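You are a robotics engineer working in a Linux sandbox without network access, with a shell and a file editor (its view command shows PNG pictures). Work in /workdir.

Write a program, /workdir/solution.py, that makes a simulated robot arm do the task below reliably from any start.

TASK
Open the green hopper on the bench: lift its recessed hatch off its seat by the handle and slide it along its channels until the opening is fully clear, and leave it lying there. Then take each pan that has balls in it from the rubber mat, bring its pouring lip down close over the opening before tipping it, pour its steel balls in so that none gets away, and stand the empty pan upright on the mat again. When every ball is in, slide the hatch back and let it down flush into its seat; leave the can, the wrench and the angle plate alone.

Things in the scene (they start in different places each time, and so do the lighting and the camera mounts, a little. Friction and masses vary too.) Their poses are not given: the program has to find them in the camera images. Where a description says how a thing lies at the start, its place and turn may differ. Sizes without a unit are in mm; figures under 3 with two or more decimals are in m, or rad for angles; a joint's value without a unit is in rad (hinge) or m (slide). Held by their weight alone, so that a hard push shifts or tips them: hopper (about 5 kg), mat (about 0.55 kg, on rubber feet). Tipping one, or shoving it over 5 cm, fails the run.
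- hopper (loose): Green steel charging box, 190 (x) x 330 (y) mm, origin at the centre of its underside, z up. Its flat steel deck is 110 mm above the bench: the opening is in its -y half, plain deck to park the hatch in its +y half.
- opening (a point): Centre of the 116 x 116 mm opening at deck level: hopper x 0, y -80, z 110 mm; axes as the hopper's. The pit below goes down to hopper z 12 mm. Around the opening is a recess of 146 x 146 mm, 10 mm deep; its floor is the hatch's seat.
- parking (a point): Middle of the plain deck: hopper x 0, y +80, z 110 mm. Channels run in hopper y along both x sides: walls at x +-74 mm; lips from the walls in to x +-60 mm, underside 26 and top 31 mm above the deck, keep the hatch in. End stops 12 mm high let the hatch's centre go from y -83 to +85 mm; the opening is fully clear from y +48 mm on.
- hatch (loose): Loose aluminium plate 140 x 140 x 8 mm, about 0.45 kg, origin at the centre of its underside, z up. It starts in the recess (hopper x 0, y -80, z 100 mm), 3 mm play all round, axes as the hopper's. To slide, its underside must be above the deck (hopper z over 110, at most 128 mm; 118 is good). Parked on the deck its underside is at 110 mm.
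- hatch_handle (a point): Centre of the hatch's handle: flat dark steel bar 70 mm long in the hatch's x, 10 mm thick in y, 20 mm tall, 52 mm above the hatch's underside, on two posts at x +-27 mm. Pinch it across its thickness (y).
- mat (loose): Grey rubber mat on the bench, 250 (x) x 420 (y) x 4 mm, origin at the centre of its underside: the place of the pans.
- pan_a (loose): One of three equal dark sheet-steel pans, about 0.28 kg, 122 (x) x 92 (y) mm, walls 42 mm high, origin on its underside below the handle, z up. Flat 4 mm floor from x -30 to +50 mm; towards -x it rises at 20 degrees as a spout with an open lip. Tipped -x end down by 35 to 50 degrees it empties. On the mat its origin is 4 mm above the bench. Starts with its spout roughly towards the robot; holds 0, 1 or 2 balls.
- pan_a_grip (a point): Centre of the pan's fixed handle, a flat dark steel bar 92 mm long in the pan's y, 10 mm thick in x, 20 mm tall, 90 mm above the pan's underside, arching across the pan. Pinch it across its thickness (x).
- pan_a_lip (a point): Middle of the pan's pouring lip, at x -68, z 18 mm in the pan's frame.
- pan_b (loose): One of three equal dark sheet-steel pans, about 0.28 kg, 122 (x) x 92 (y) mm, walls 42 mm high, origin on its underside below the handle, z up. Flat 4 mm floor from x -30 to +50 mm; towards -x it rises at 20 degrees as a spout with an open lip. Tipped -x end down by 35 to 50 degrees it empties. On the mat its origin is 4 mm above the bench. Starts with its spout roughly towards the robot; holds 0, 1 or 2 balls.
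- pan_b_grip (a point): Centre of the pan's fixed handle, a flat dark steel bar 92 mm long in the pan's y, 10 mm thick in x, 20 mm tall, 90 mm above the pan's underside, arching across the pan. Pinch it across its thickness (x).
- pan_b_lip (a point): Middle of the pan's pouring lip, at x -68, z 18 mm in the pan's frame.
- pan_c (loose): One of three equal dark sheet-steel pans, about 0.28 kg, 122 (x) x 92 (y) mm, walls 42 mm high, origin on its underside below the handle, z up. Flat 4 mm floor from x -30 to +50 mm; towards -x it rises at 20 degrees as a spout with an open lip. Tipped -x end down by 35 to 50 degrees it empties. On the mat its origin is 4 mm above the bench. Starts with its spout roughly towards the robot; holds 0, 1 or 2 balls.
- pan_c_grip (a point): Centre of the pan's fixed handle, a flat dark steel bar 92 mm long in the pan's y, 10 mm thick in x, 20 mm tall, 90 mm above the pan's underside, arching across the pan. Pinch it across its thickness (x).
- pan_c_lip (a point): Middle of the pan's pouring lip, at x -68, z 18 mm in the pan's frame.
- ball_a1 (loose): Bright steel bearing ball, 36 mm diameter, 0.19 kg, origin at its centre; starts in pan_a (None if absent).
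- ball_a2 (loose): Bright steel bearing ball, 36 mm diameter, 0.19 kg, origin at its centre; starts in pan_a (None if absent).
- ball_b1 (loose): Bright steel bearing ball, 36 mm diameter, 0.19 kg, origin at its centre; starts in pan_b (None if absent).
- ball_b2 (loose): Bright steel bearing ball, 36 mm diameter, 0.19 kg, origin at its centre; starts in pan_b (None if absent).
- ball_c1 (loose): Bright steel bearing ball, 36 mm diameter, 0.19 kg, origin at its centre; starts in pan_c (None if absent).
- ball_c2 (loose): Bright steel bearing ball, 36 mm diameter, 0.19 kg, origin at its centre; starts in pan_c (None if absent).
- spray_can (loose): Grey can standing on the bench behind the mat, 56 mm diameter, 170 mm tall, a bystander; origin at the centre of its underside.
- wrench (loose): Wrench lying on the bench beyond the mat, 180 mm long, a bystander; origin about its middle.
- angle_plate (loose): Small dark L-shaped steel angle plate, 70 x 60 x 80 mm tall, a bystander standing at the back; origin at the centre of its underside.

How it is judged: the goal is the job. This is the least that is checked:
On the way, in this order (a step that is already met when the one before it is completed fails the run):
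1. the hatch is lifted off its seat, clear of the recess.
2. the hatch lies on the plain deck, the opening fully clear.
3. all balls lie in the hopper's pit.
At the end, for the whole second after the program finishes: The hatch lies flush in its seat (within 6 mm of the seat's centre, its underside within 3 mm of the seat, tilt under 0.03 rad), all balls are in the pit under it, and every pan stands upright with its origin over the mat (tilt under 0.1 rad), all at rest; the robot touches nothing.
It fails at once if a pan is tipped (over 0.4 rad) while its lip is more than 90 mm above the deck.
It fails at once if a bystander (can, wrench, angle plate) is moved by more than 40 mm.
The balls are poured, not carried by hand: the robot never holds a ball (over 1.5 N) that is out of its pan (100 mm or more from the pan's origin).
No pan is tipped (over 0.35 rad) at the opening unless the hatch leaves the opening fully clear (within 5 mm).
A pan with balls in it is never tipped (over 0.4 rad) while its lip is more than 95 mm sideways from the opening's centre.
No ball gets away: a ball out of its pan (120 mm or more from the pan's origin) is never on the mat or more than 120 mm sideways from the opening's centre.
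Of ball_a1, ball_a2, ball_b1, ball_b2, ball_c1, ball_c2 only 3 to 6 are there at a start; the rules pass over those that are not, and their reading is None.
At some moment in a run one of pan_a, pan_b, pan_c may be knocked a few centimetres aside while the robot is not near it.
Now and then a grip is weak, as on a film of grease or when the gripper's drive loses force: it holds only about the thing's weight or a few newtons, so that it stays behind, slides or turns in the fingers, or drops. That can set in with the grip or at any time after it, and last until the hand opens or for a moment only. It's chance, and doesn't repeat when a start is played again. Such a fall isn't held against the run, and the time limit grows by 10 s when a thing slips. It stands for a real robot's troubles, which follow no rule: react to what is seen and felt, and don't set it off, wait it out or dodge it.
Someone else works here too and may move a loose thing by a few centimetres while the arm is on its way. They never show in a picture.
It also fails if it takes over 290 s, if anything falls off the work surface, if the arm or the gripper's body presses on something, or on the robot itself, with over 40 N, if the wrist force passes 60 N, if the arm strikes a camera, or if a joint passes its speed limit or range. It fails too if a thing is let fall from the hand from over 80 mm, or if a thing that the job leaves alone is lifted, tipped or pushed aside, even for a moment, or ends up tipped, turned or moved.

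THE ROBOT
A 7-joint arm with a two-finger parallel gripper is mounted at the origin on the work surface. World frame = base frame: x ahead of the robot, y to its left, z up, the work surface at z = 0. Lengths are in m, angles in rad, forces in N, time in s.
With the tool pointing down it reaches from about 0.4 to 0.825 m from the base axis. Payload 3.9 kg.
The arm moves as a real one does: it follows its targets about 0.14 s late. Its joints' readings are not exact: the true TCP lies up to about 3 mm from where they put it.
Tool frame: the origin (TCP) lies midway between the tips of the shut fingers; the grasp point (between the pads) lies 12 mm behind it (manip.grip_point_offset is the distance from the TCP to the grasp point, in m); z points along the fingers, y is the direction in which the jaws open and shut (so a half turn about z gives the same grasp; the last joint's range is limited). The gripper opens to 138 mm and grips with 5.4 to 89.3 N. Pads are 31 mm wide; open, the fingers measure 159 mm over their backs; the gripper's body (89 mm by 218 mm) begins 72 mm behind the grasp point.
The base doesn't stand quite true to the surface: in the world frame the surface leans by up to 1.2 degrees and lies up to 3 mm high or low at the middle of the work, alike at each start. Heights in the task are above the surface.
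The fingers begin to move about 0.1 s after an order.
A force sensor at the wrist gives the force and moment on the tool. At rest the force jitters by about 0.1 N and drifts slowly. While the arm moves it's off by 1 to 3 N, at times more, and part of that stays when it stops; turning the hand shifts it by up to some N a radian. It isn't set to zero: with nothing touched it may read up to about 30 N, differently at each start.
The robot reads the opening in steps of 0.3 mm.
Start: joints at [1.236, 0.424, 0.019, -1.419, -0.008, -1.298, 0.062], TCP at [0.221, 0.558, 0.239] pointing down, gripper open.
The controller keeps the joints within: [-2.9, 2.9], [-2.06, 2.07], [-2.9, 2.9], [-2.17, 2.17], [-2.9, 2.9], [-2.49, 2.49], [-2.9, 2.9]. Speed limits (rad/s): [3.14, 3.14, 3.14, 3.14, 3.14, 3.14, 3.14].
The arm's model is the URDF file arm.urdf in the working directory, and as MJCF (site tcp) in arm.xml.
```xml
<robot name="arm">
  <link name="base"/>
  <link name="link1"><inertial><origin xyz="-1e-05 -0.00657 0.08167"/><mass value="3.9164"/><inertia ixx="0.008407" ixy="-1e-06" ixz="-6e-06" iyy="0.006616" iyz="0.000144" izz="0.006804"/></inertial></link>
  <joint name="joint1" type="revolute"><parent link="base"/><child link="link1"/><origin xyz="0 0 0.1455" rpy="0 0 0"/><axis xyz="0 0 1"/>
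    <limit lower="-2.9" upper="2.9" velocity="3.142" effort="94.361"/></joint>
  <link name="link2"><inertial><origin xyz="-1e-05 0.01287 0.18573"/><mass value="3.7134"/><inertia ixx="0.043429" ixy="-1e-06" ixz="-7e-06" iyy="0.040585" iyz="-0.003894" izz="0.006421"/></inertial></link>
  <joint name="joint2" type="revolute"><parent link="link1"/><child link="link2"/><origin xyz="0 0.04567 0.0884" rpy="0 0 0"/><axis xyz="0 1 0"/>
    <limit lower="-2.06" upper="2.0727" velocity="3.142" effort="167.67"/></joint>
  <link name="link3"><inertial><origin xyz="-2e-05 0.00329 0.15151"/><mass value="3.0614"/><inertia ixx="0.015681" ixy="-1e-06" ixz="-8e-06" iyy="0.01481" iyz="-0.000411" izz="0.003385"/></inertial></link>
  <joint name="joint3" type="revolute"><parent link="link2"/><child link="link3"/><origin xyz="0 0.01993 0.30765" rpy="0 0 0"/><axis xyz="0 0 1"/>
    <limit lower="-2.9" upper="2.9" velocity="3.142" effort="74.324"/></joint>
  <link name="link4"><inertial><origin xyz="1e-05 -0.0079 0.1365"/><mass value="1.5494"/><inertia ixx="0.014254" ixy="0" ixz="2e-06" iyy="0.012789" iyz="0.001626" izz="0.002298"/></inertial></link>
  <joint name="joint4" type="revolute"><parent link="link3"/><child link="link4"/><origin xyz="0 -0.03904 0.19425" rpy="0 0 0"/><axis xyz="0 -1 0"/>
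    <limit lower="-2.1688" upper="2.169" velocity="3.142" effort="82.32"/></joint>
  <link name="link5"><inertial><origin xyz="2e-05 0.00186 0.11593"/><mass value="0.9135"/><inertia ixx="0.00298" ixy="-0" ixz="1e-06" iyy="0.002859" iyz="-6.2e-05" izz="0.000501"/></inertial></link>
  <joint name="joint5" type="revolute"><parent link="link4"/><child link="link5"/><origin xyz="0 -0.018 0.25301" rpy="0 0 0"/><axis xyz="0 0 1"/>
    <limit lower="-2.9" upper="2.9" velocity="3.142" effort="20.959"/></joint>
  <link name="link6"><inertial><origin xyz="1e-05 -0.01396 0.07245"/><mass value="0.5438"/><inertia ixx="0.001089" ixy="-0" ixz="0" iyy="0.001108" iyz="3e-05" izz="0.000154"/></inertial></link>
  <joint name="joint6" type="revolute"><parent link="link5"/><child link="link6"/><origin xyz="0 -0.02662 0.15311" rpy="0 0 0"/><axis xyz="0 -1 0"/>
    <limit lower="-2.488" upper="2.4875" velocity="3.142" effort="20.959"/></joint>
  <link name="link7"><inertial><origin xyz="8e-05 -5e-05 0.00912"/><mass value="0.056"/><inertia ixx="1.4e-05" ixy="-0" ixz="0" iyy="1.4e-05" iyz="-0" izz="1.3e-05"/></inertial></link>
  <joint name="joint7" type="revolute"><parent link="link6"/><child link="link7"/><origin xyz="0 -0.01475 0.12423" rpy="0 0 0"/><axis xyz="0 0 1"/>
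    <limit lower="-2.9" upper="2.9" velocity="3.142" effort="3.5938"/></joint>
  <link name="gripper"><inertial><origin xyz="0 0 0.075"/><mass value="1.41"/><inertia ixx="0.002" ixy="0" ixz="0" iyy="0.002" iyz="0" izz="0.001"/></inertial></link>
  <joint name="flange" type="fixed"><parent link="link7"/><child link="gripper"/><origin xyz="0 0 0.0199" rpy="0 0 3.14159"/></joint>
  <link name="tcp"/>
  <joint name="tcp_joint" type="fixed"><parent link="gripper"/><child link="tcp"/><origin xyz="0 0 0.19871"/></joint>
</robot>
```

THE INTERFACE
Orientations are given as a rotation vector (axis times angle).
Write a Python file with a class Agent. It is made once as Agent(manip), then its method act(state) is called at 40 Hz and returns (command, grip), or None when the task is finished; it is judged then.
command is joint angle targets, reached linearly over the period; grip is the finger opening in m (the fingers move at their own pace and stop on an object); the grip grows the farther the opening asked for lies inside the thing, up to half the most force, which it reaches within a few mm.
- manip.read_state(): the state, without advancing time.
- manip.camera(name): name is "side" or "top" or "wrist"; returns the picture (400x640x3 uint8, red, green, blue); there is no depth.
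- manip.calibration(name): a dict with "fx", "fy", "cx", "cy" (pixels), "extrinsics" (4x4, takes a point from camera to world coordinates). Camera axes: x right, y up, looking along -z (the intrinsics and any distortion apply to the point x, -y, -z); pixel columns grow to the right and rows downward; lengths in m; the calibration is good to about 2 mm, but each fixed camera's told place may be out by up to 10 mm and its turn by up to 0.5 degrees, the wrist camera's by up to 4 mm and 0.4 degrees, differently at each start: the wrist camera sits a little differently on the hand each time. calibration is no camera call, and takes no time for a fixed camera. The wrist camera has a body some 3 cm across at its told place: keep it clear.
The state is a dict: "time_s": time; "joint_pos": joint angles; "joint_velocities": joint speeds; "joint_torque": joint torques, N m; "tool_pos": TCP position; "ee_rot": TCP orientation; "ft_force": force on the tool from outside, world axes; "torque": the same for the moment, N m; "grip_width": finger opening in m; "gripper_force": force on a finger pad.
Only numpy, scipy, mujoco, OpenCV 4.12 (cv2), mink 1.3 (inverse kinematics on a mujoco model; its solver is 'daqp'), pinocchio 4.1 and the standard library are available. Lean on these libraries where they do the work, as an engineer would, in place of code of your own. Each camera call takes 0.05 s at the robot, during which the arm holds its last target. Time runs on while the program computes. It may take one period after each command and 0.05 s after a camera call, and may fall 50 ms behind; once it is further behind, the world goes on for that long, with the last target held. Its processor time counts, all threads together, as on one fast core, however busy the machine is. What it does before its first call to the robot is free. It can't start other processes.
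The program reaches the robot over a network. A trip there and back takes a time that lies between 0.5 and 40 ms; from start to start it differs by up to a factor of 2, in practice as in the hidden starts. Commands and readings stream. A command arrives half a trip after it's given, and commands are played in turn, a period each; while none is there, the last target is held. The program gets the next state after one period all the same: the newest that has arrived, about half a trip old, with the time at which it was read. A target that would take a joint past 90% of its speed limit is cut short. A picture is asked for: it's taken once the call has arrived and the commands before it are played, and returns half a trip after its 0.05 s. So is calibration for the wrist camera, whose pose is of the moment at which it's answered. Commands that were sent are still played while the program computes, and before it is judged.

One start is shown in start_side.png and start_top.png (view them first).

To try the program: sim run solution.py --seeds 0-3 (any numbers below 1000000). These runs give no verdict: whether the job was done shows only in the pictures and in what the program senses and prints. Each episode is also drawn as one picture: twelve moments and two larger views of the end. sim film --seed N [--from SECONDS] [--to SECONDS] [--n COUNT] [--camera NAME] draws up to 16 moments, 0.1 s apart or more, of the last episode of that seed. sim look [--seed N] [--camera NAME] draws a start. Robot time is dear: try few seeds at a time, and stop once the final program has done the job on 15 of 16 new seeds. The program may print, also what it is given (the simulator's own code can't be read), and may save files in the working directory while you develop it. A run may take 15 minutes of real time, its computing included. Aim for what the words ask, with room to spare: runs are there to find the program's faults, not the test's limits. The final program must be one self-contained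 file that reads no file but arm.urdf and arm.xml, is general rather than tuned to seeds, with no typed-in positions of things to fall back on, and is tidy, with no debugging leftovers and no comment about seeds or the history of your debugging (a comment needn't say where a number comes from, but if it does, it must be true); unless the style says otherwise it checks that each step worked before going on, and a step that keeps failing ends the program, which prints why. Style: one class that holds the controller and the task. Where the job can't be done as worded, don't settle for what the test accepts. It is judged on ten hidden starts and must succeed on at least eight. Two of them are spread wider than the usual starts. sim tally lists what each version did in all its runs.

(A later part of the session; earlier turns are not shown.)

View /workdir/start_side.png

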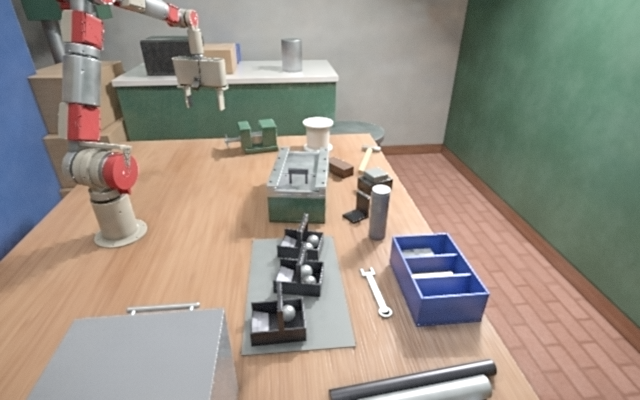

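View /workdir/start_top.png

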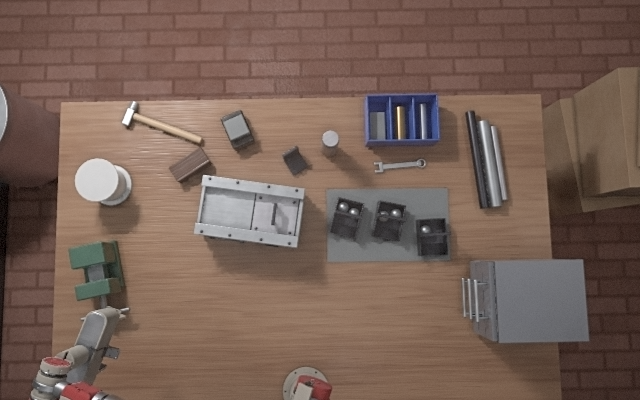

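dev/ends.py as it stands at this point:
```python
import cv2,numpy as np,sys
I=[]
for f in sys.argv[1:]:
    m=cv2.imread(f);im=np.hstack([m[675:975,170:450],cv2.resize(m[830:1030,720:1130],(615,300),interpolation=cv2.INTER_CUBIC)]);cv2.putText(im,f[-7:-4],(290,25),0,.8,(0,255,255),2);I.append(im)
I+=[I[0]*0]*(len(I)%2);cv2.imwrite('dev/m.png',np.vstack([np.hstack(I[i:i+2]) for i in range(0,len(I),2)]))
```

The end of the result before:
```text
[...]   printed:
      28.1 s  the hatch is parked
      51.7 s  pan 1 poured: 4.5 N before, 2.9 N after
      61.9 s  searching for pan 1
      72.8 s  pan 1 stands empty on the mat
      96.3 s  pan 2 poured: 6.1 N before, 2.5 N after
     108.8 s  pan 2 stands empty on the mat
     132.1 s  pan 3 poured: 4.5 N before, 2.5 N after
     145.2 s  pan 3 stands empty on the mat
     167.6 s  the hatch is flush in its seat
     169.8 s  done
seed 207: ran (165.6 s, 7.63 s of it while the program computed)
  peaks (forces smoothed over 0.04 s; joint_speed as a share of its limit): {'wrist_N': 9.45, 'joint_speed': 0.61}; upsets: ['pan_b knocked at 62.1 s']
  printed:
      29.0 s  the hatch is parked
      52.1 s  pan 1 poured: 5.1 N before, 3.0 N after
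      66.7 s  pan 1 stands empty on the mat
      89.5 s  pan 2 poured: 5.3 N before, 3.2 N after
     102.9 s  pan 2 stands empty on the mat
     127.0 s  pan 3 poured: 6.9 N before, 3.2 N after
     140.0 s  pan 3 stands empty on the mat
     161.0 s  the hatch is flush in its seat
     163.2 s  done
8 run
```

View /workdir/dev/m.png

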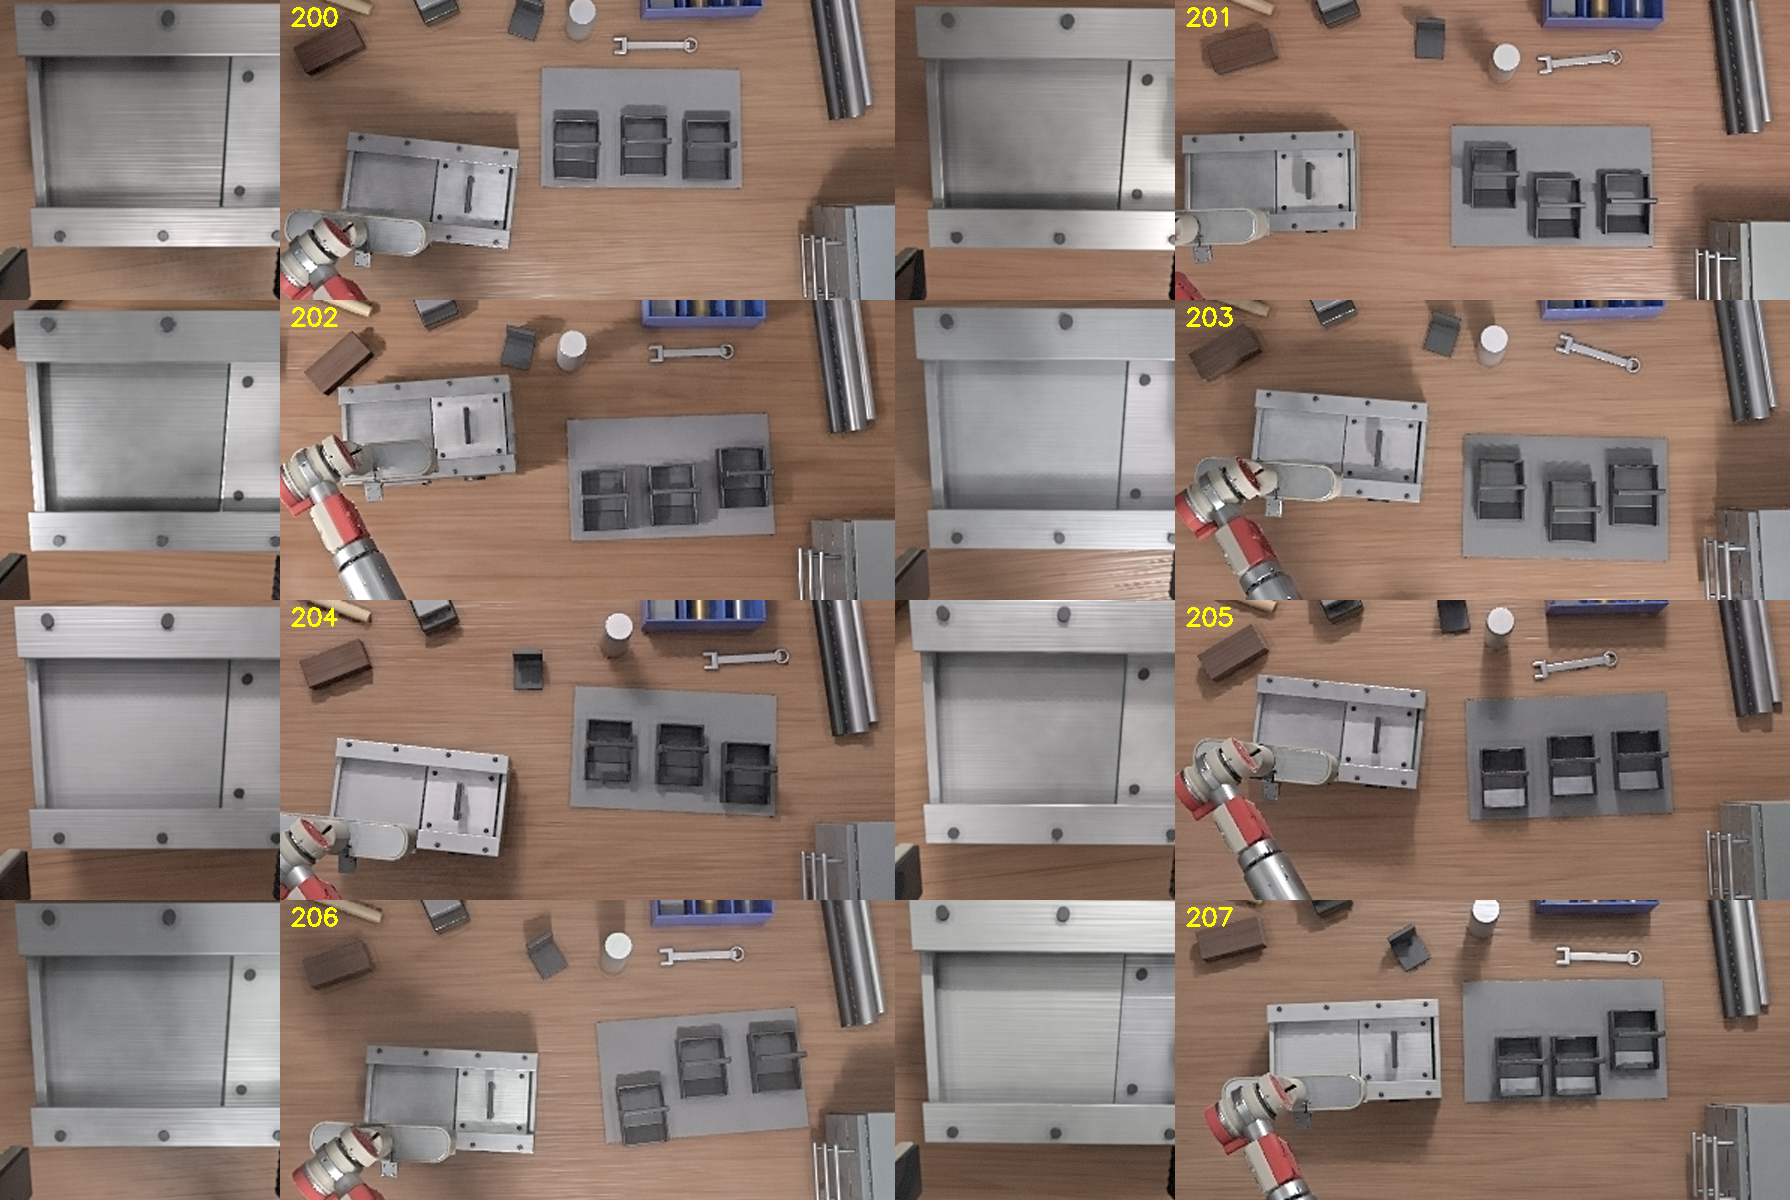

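```bash
cd /workdir; a=$(sim film --seed 206 --from 58 --to 62.4 --n 12 --camera wrist | awk '{print $2}'); b=$(sim film --seed 207 --from 59 --to 63.4 --n 12 --camera wrist| awk '{print $2}'); python3 -c "
import cv2,numpy as np;cv2.imwrite('dev/m.png',np.vstack([cv2.imread('$a'),cv2.imread('$b')]))"
```

View /workdir/dev/m.png

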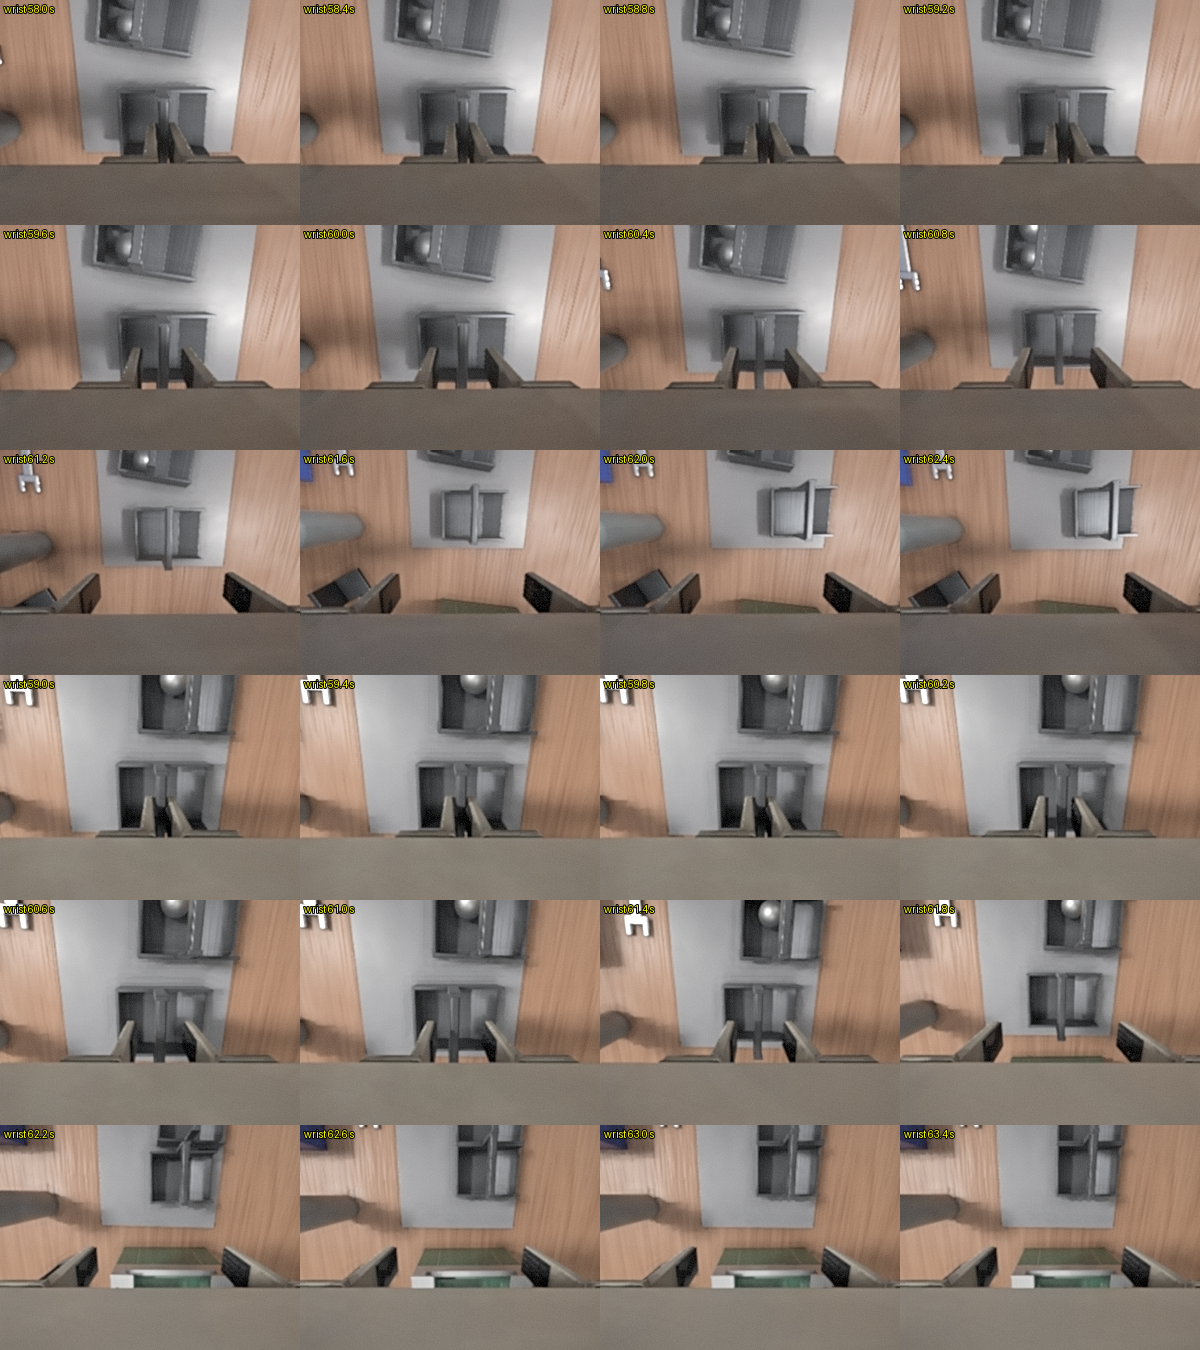

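```bash
cd /workdir; sim run solution.py --seeds 208-215 | tee dev/o | grep -v drawn;  python3 dev/ends.py $(awk '/drawn/{print $NF}' dev/o)
```

View /workdir/dev/m.png

```text
seed 208: ran (180.2 s, 7.46 s of it while the program computed)
  peaks (forces smoothed over 0.04 s; joint_speed as a share of its limit): {'wrist_N': 13.09, 'joint_speed': 0.57}; upsets: ['pan_a knocked at 32.3 s']
  printed:
      20.6 s  the hatch slipped or caught
      41.5 s  the hatch is parked
      66.8 s  pan 1 poured: 7.1 N before, 3.2 N after
      79.5 s  pan 1 stands empty on the mat
     103.4 s  pan 2 poured: 6.6 N before, 3.0 N after
     116.0 s  pan 2 stands empty on the mat
     140.5 s  pan 3 poured: 6.3 N before, 2.6 N after
     153.7 s  pan 3 stands empty on the mat
     176.1 s  the hatch is flush in its seat
     178.0 s  done
seed 209: ran (171.91 s, 7.08 s of it while the program computed)
  peaks (forces smoothed over 0.04 s; joint_speed as a share of its limit): {'wrist_N': 12.84, 'joint_speed': 0.56}
  printed:
      28.2 s  the hatch is parked
      53.7 s  pan 1 poured: 4.8 N before, 2.8 N after
      67.2 s  pan 1 stands empty on the mat
      91.8 s  pan 2 poured: 4.4 N before, 2.4 N after
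     104.5 s  pan 2 stands empty on the mat
     128.3 s  pan 3 poured: 4.6 N before, 2.6 N after
     141.3 s  pan 3 stands empty on the mat
     151.5 s  the grip is not firm
     167.7 s  the hatch is flush in its seat
     169.7 s  done
seed 210: ran (171.54 s, 18.72 s of it while the program computed)
  peaks (forces smoothed over 0.04 s; joint_speed as a share of its limit): {'wrist_N': 25.82, 'joint_speed': 0.6}; upsets: ['pan_b knocked at 43.7 s']
  printed:
      29.3 s  the hatch is parked
      52.1 s  pan 1 poured: 6.1 N before, 2.3 N after
      57.0 s  pan 1 slipped or did not reach the mat
      58.5 s  searching for pan 1
      81.4 s  pan 1 slipped or did not reach the mat
      83.0 s  searching for pan 1
     106.7 s  pan 1 slipped or did not reach the mat
     108.2 s  searching for pan 1
     132.0 s  pan 1 slipped or did not reach the mat
     133.6 s  searching for pan 1
     156.8 s  pan 1 slipped or did not reach the mat
     158.4 s  searching for pan 1
     169.9 s  giving up: pan 1 is not empty and on the mat after 5 tries
seed 211: ran (133.57 s, 5.74 s of it while the program computed)
  peaks (forces smoothed over 0.04 s; joint_speed as a share of its limit): {'wrist_N': 9.21, 'joint_speed': 0.59}; upsets: ['pan_c knocked at 29.0 s']
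  printed:
      27.3 s  the hatch is parked
      33.3 s  pan 1 stands empty on the mat
      56.9 s  pan 2 poured: 7.0 N before, 3.3 N after
      70.3 s  pan 2 stands empty on the mat
      94.4 s  pan 3 poured: 6.2 N before, 2.4 N after
     107.4 s  pan 3 stands empty on the mat
     128.4 s  the hatch is flush in its seat
     131.4 s  done
seed 212: ran (163.37 s, 7.2 s of it while the program computed)
  peaks (forces smoothed over 0.04 s; joint_speed as a share of its limit): {'wrist_N': 7.35, 'joint_speed': 0.59}
  printed:
      27.3 s  the hatch is parked
      51.8 s  pan 1 poured: 4.5 N before, 2.7 N after
      63.7 s  pan 1 stands empty on the mat
      87.5 s  pan 2 poured: 5.2 N before, 3.3 N after
     100.9 s  pan 2 stands empty on the mat
     123.3 s  pan 3 poured: 4.2 N before, 2.5 N after
     136.8 s  pan 3 stands empty on the mat
     157.6 s  the hopper or the hatch is not in view
     159.8 s  the hatch is flush in its seat
     161.2 s  done
seed 213: ran (136.52 s, 6.11 s of it while the program computed)
  peaks (forces smoothed over 0.04 s; joint_speed as a share of its limit): {'wrist_N': 10.62, 'joint_speed': 0.57}
  printed:
      30.1 s  the hatch is parked
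      54.8 s  pan 1 poured: 6.6 N before, 2.8 N after
      67.5 s  pan 1 stands empty on the mat
      91.8 s  pan 2 poured: 7.1 N before, 3.5 N after
     104.7 s  pan 2 stands empty on the mat
     109.8 s  pan 3 stands empty on the mat
     131.8 s  the hatch is flush in its seat
     134.3 s  done
seed 214: ran (163.44 s, 7.18 s of it while the program computed)
  peaks (forces smoothed over 0.04 s; joint_speed as a share of its limit): {'wrist_N': 9.59, 'joint_speed': 0.6}; upsets: ['pan_c knocked at 22.6 s']
  printed:
      27.4 s  the hatch is parked
      50.8 s  pan 1 poured: 6.7 N before, 2.8 N after
      63.4 s  pan 1 stands empty on the mat
      88.2 s  pan 2 poured: 7.4 N before, 3.6 N after
     100.9 s  pan 2 stands empty on the mat
     124.9 s  pan 3 poured: 6.2 N before, 2.3 N after
     138.2 s  pan 3 stands empty on the mat
     158.8 s  the hatch is flush in its seat
     161.2 s  done
seed 215: ran (163.97 s, 6.86 s of it while the program computed)
  peaks (forces smoothed over 0.04 s; joint_speed as a share of its limit): {'wrist_N': 9.35, 'joint_speed': 0.62}; upsets: ['pan_a knocked at 57.2 s']
  printed:
      29.0 s  the hatch is parked
      52.3 s  pan 1 poured: 6.9 N before, 3.2 N after
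      65.0 s  pan 1 stands empty on the mat
      88.2 s  pan 2 poured: 6.8 N before, 3.1 N after
     101.4 s  pan 2 stands empty on the mat
     125.3 s  pan 3 poured: 4.5 N before, 2.8 N after
     138.3 s  pan 3 stands empty on the mat
     159.6 s  the hatch is flush in its seat
     161.9 s  done
8 run
```

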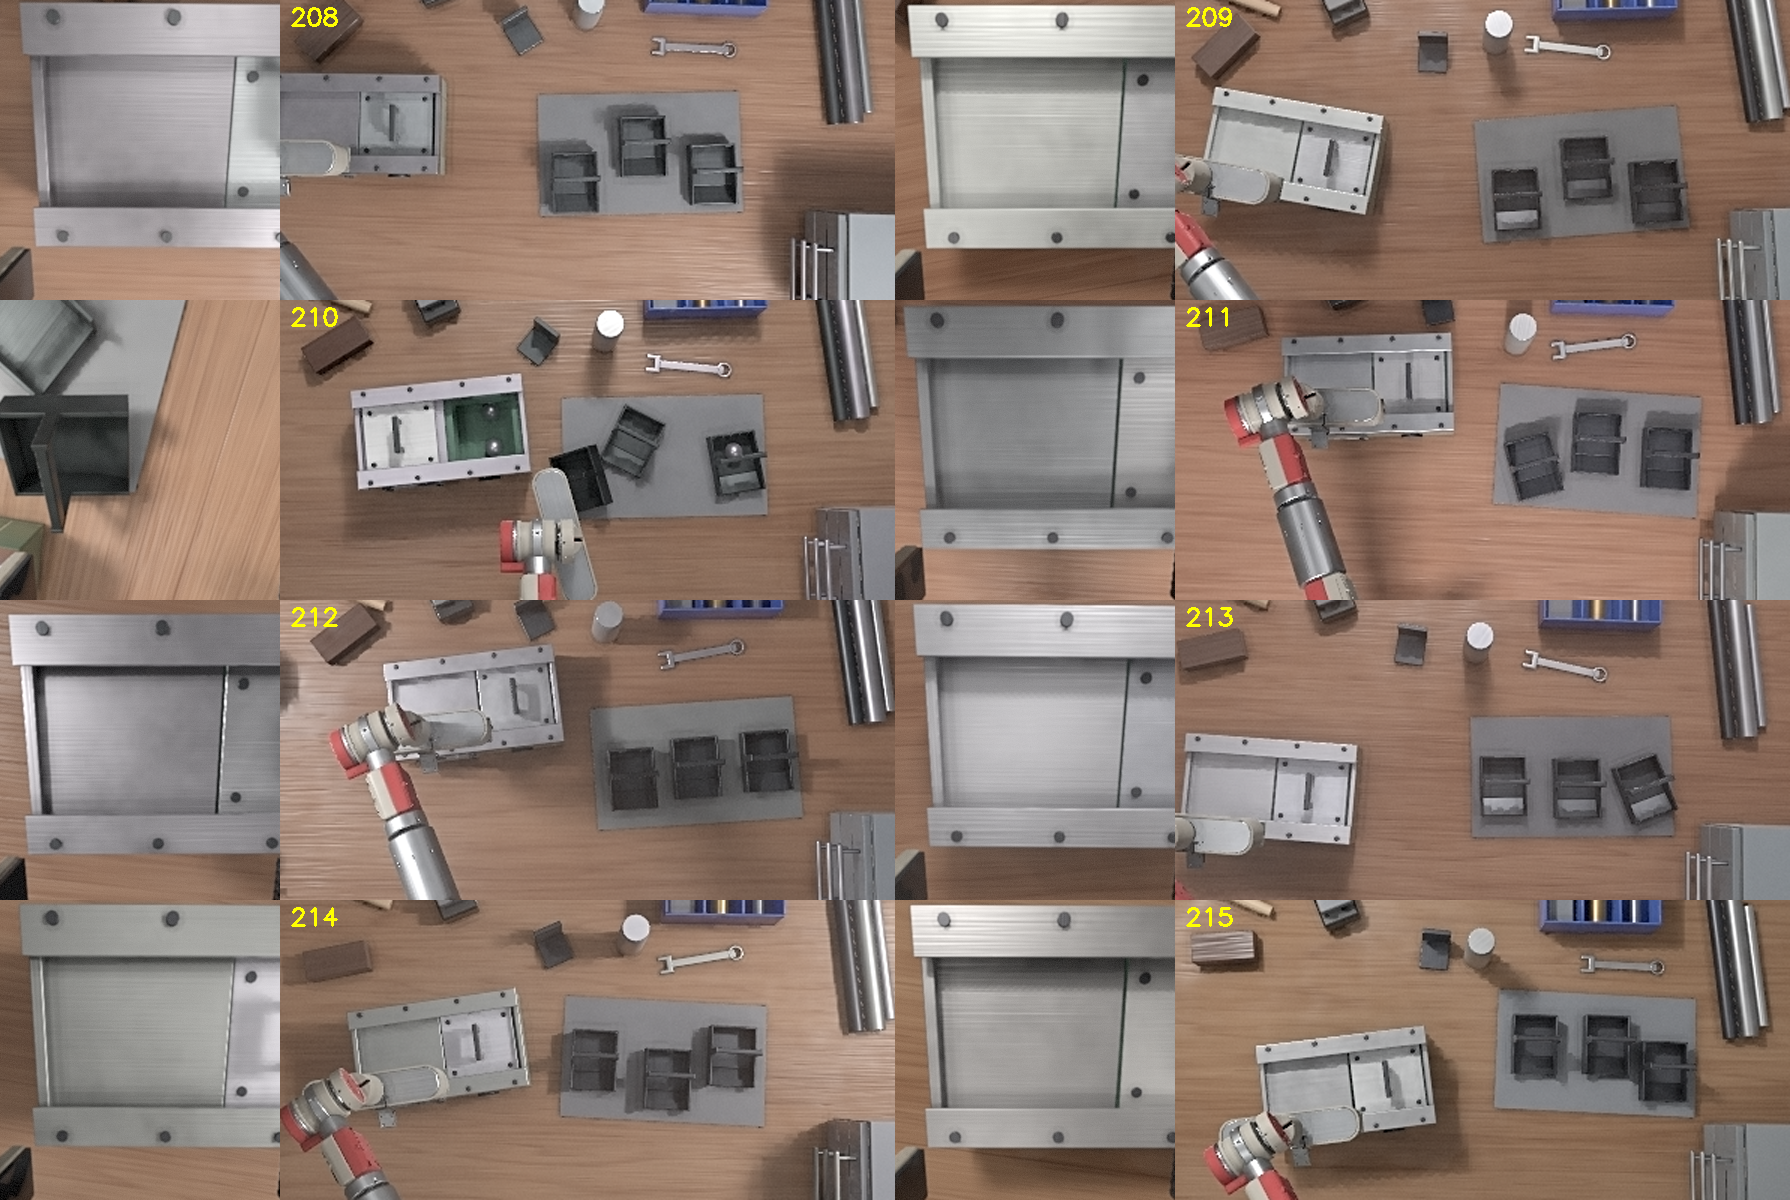

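```bash
cd /workdir; a=$(sim film --seed 210 --from 42 --to 59.5 --n 8 --camera top | awk '{print $2}'); c=$(sim film --seed 210 --from 55.5 --to 58 --n 4 --camera wrist | awk '{print $2}'); b=$(sim film --seed 208 --from 18 --to 23 --n 8 --camera wrist| awk '{print $2}'); python3 -c "
import cv2,numpy as np;I=[cv2.imread(f) for f in('$a','$c','$b')];cv2.imwrite('dev/m.png',np.vstack([cv2.resize(i,(1600,i.shape[0]*1600//i.shape[1])) for i in I]))"; mv p0.py p1.py p2.py injA.py injB.py logged.py dev/; sim tally; grep -niE "seed|debug|open\(|pickle" solution.py; wc -l solution.py
```

View /workdir/dev/m.png

```text
version 1, p0.py: 1 runs, on seeds 1; peak wrist force 3 N, highest fall 0 mm, largest shift of a thing to be left alone 0 mm
version 2, p1.py: 2 runs, on seeds 1-2; peak wrist force 3 N, highest fall 0 mm, largest shift of a thing to be left alone 0 mm
version 3, logged.py: 1 runs, on seeds 6; peak wrist force 10 N, highest fall 88 mm, largest shift of a thing to be left alone 0 mm
version 4, logged.py: 6 runs, on seeds 12-17; peak wrist force 11 N, highest fall 97 mm, largest shift of a thing to be left alone 0 mm
version 5, injA.py: 1 runs, on seeds 16; peak wrist force 11 N, highest fall 127 mm, largest shift of a thing to be left alone 0 mm
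version 6, injB.py: 1 runs, on seeds 12; peak wrist force 10 N, highest fall 136 mm, largest shift of a thing to be left alone 0 mm
version 7, injA.py: 1 runs, on seeds 11; peak wrist force 8 N, highest fall 76 mm, largest shift of a thing to be left alone 0 mm
version 8, injB.py: 1 runs, on seeds 21; peak wrist force 10 N, highest fall 113 mm, largest shift of a thing to be left alone 21 mm
version 9, solution.py: 8 runs, on seeds 100-107; peak wrist force 11 N, highest fall 98 mm, largest shift of a thing to be left alone 0 mm
version 10, p2.py: 1 runs, on seeds 103; peak wrist force 4 N, highest fall 0 mm, largest shift of a thing to be left alone 0 mm
version 11, solution.py as it stands: 16 runs, on seeds 200-215; peak wrist force 26 N, highest fall 100 mm, largest shift of a thing to be left alone 0 mm
957 solution.py
```

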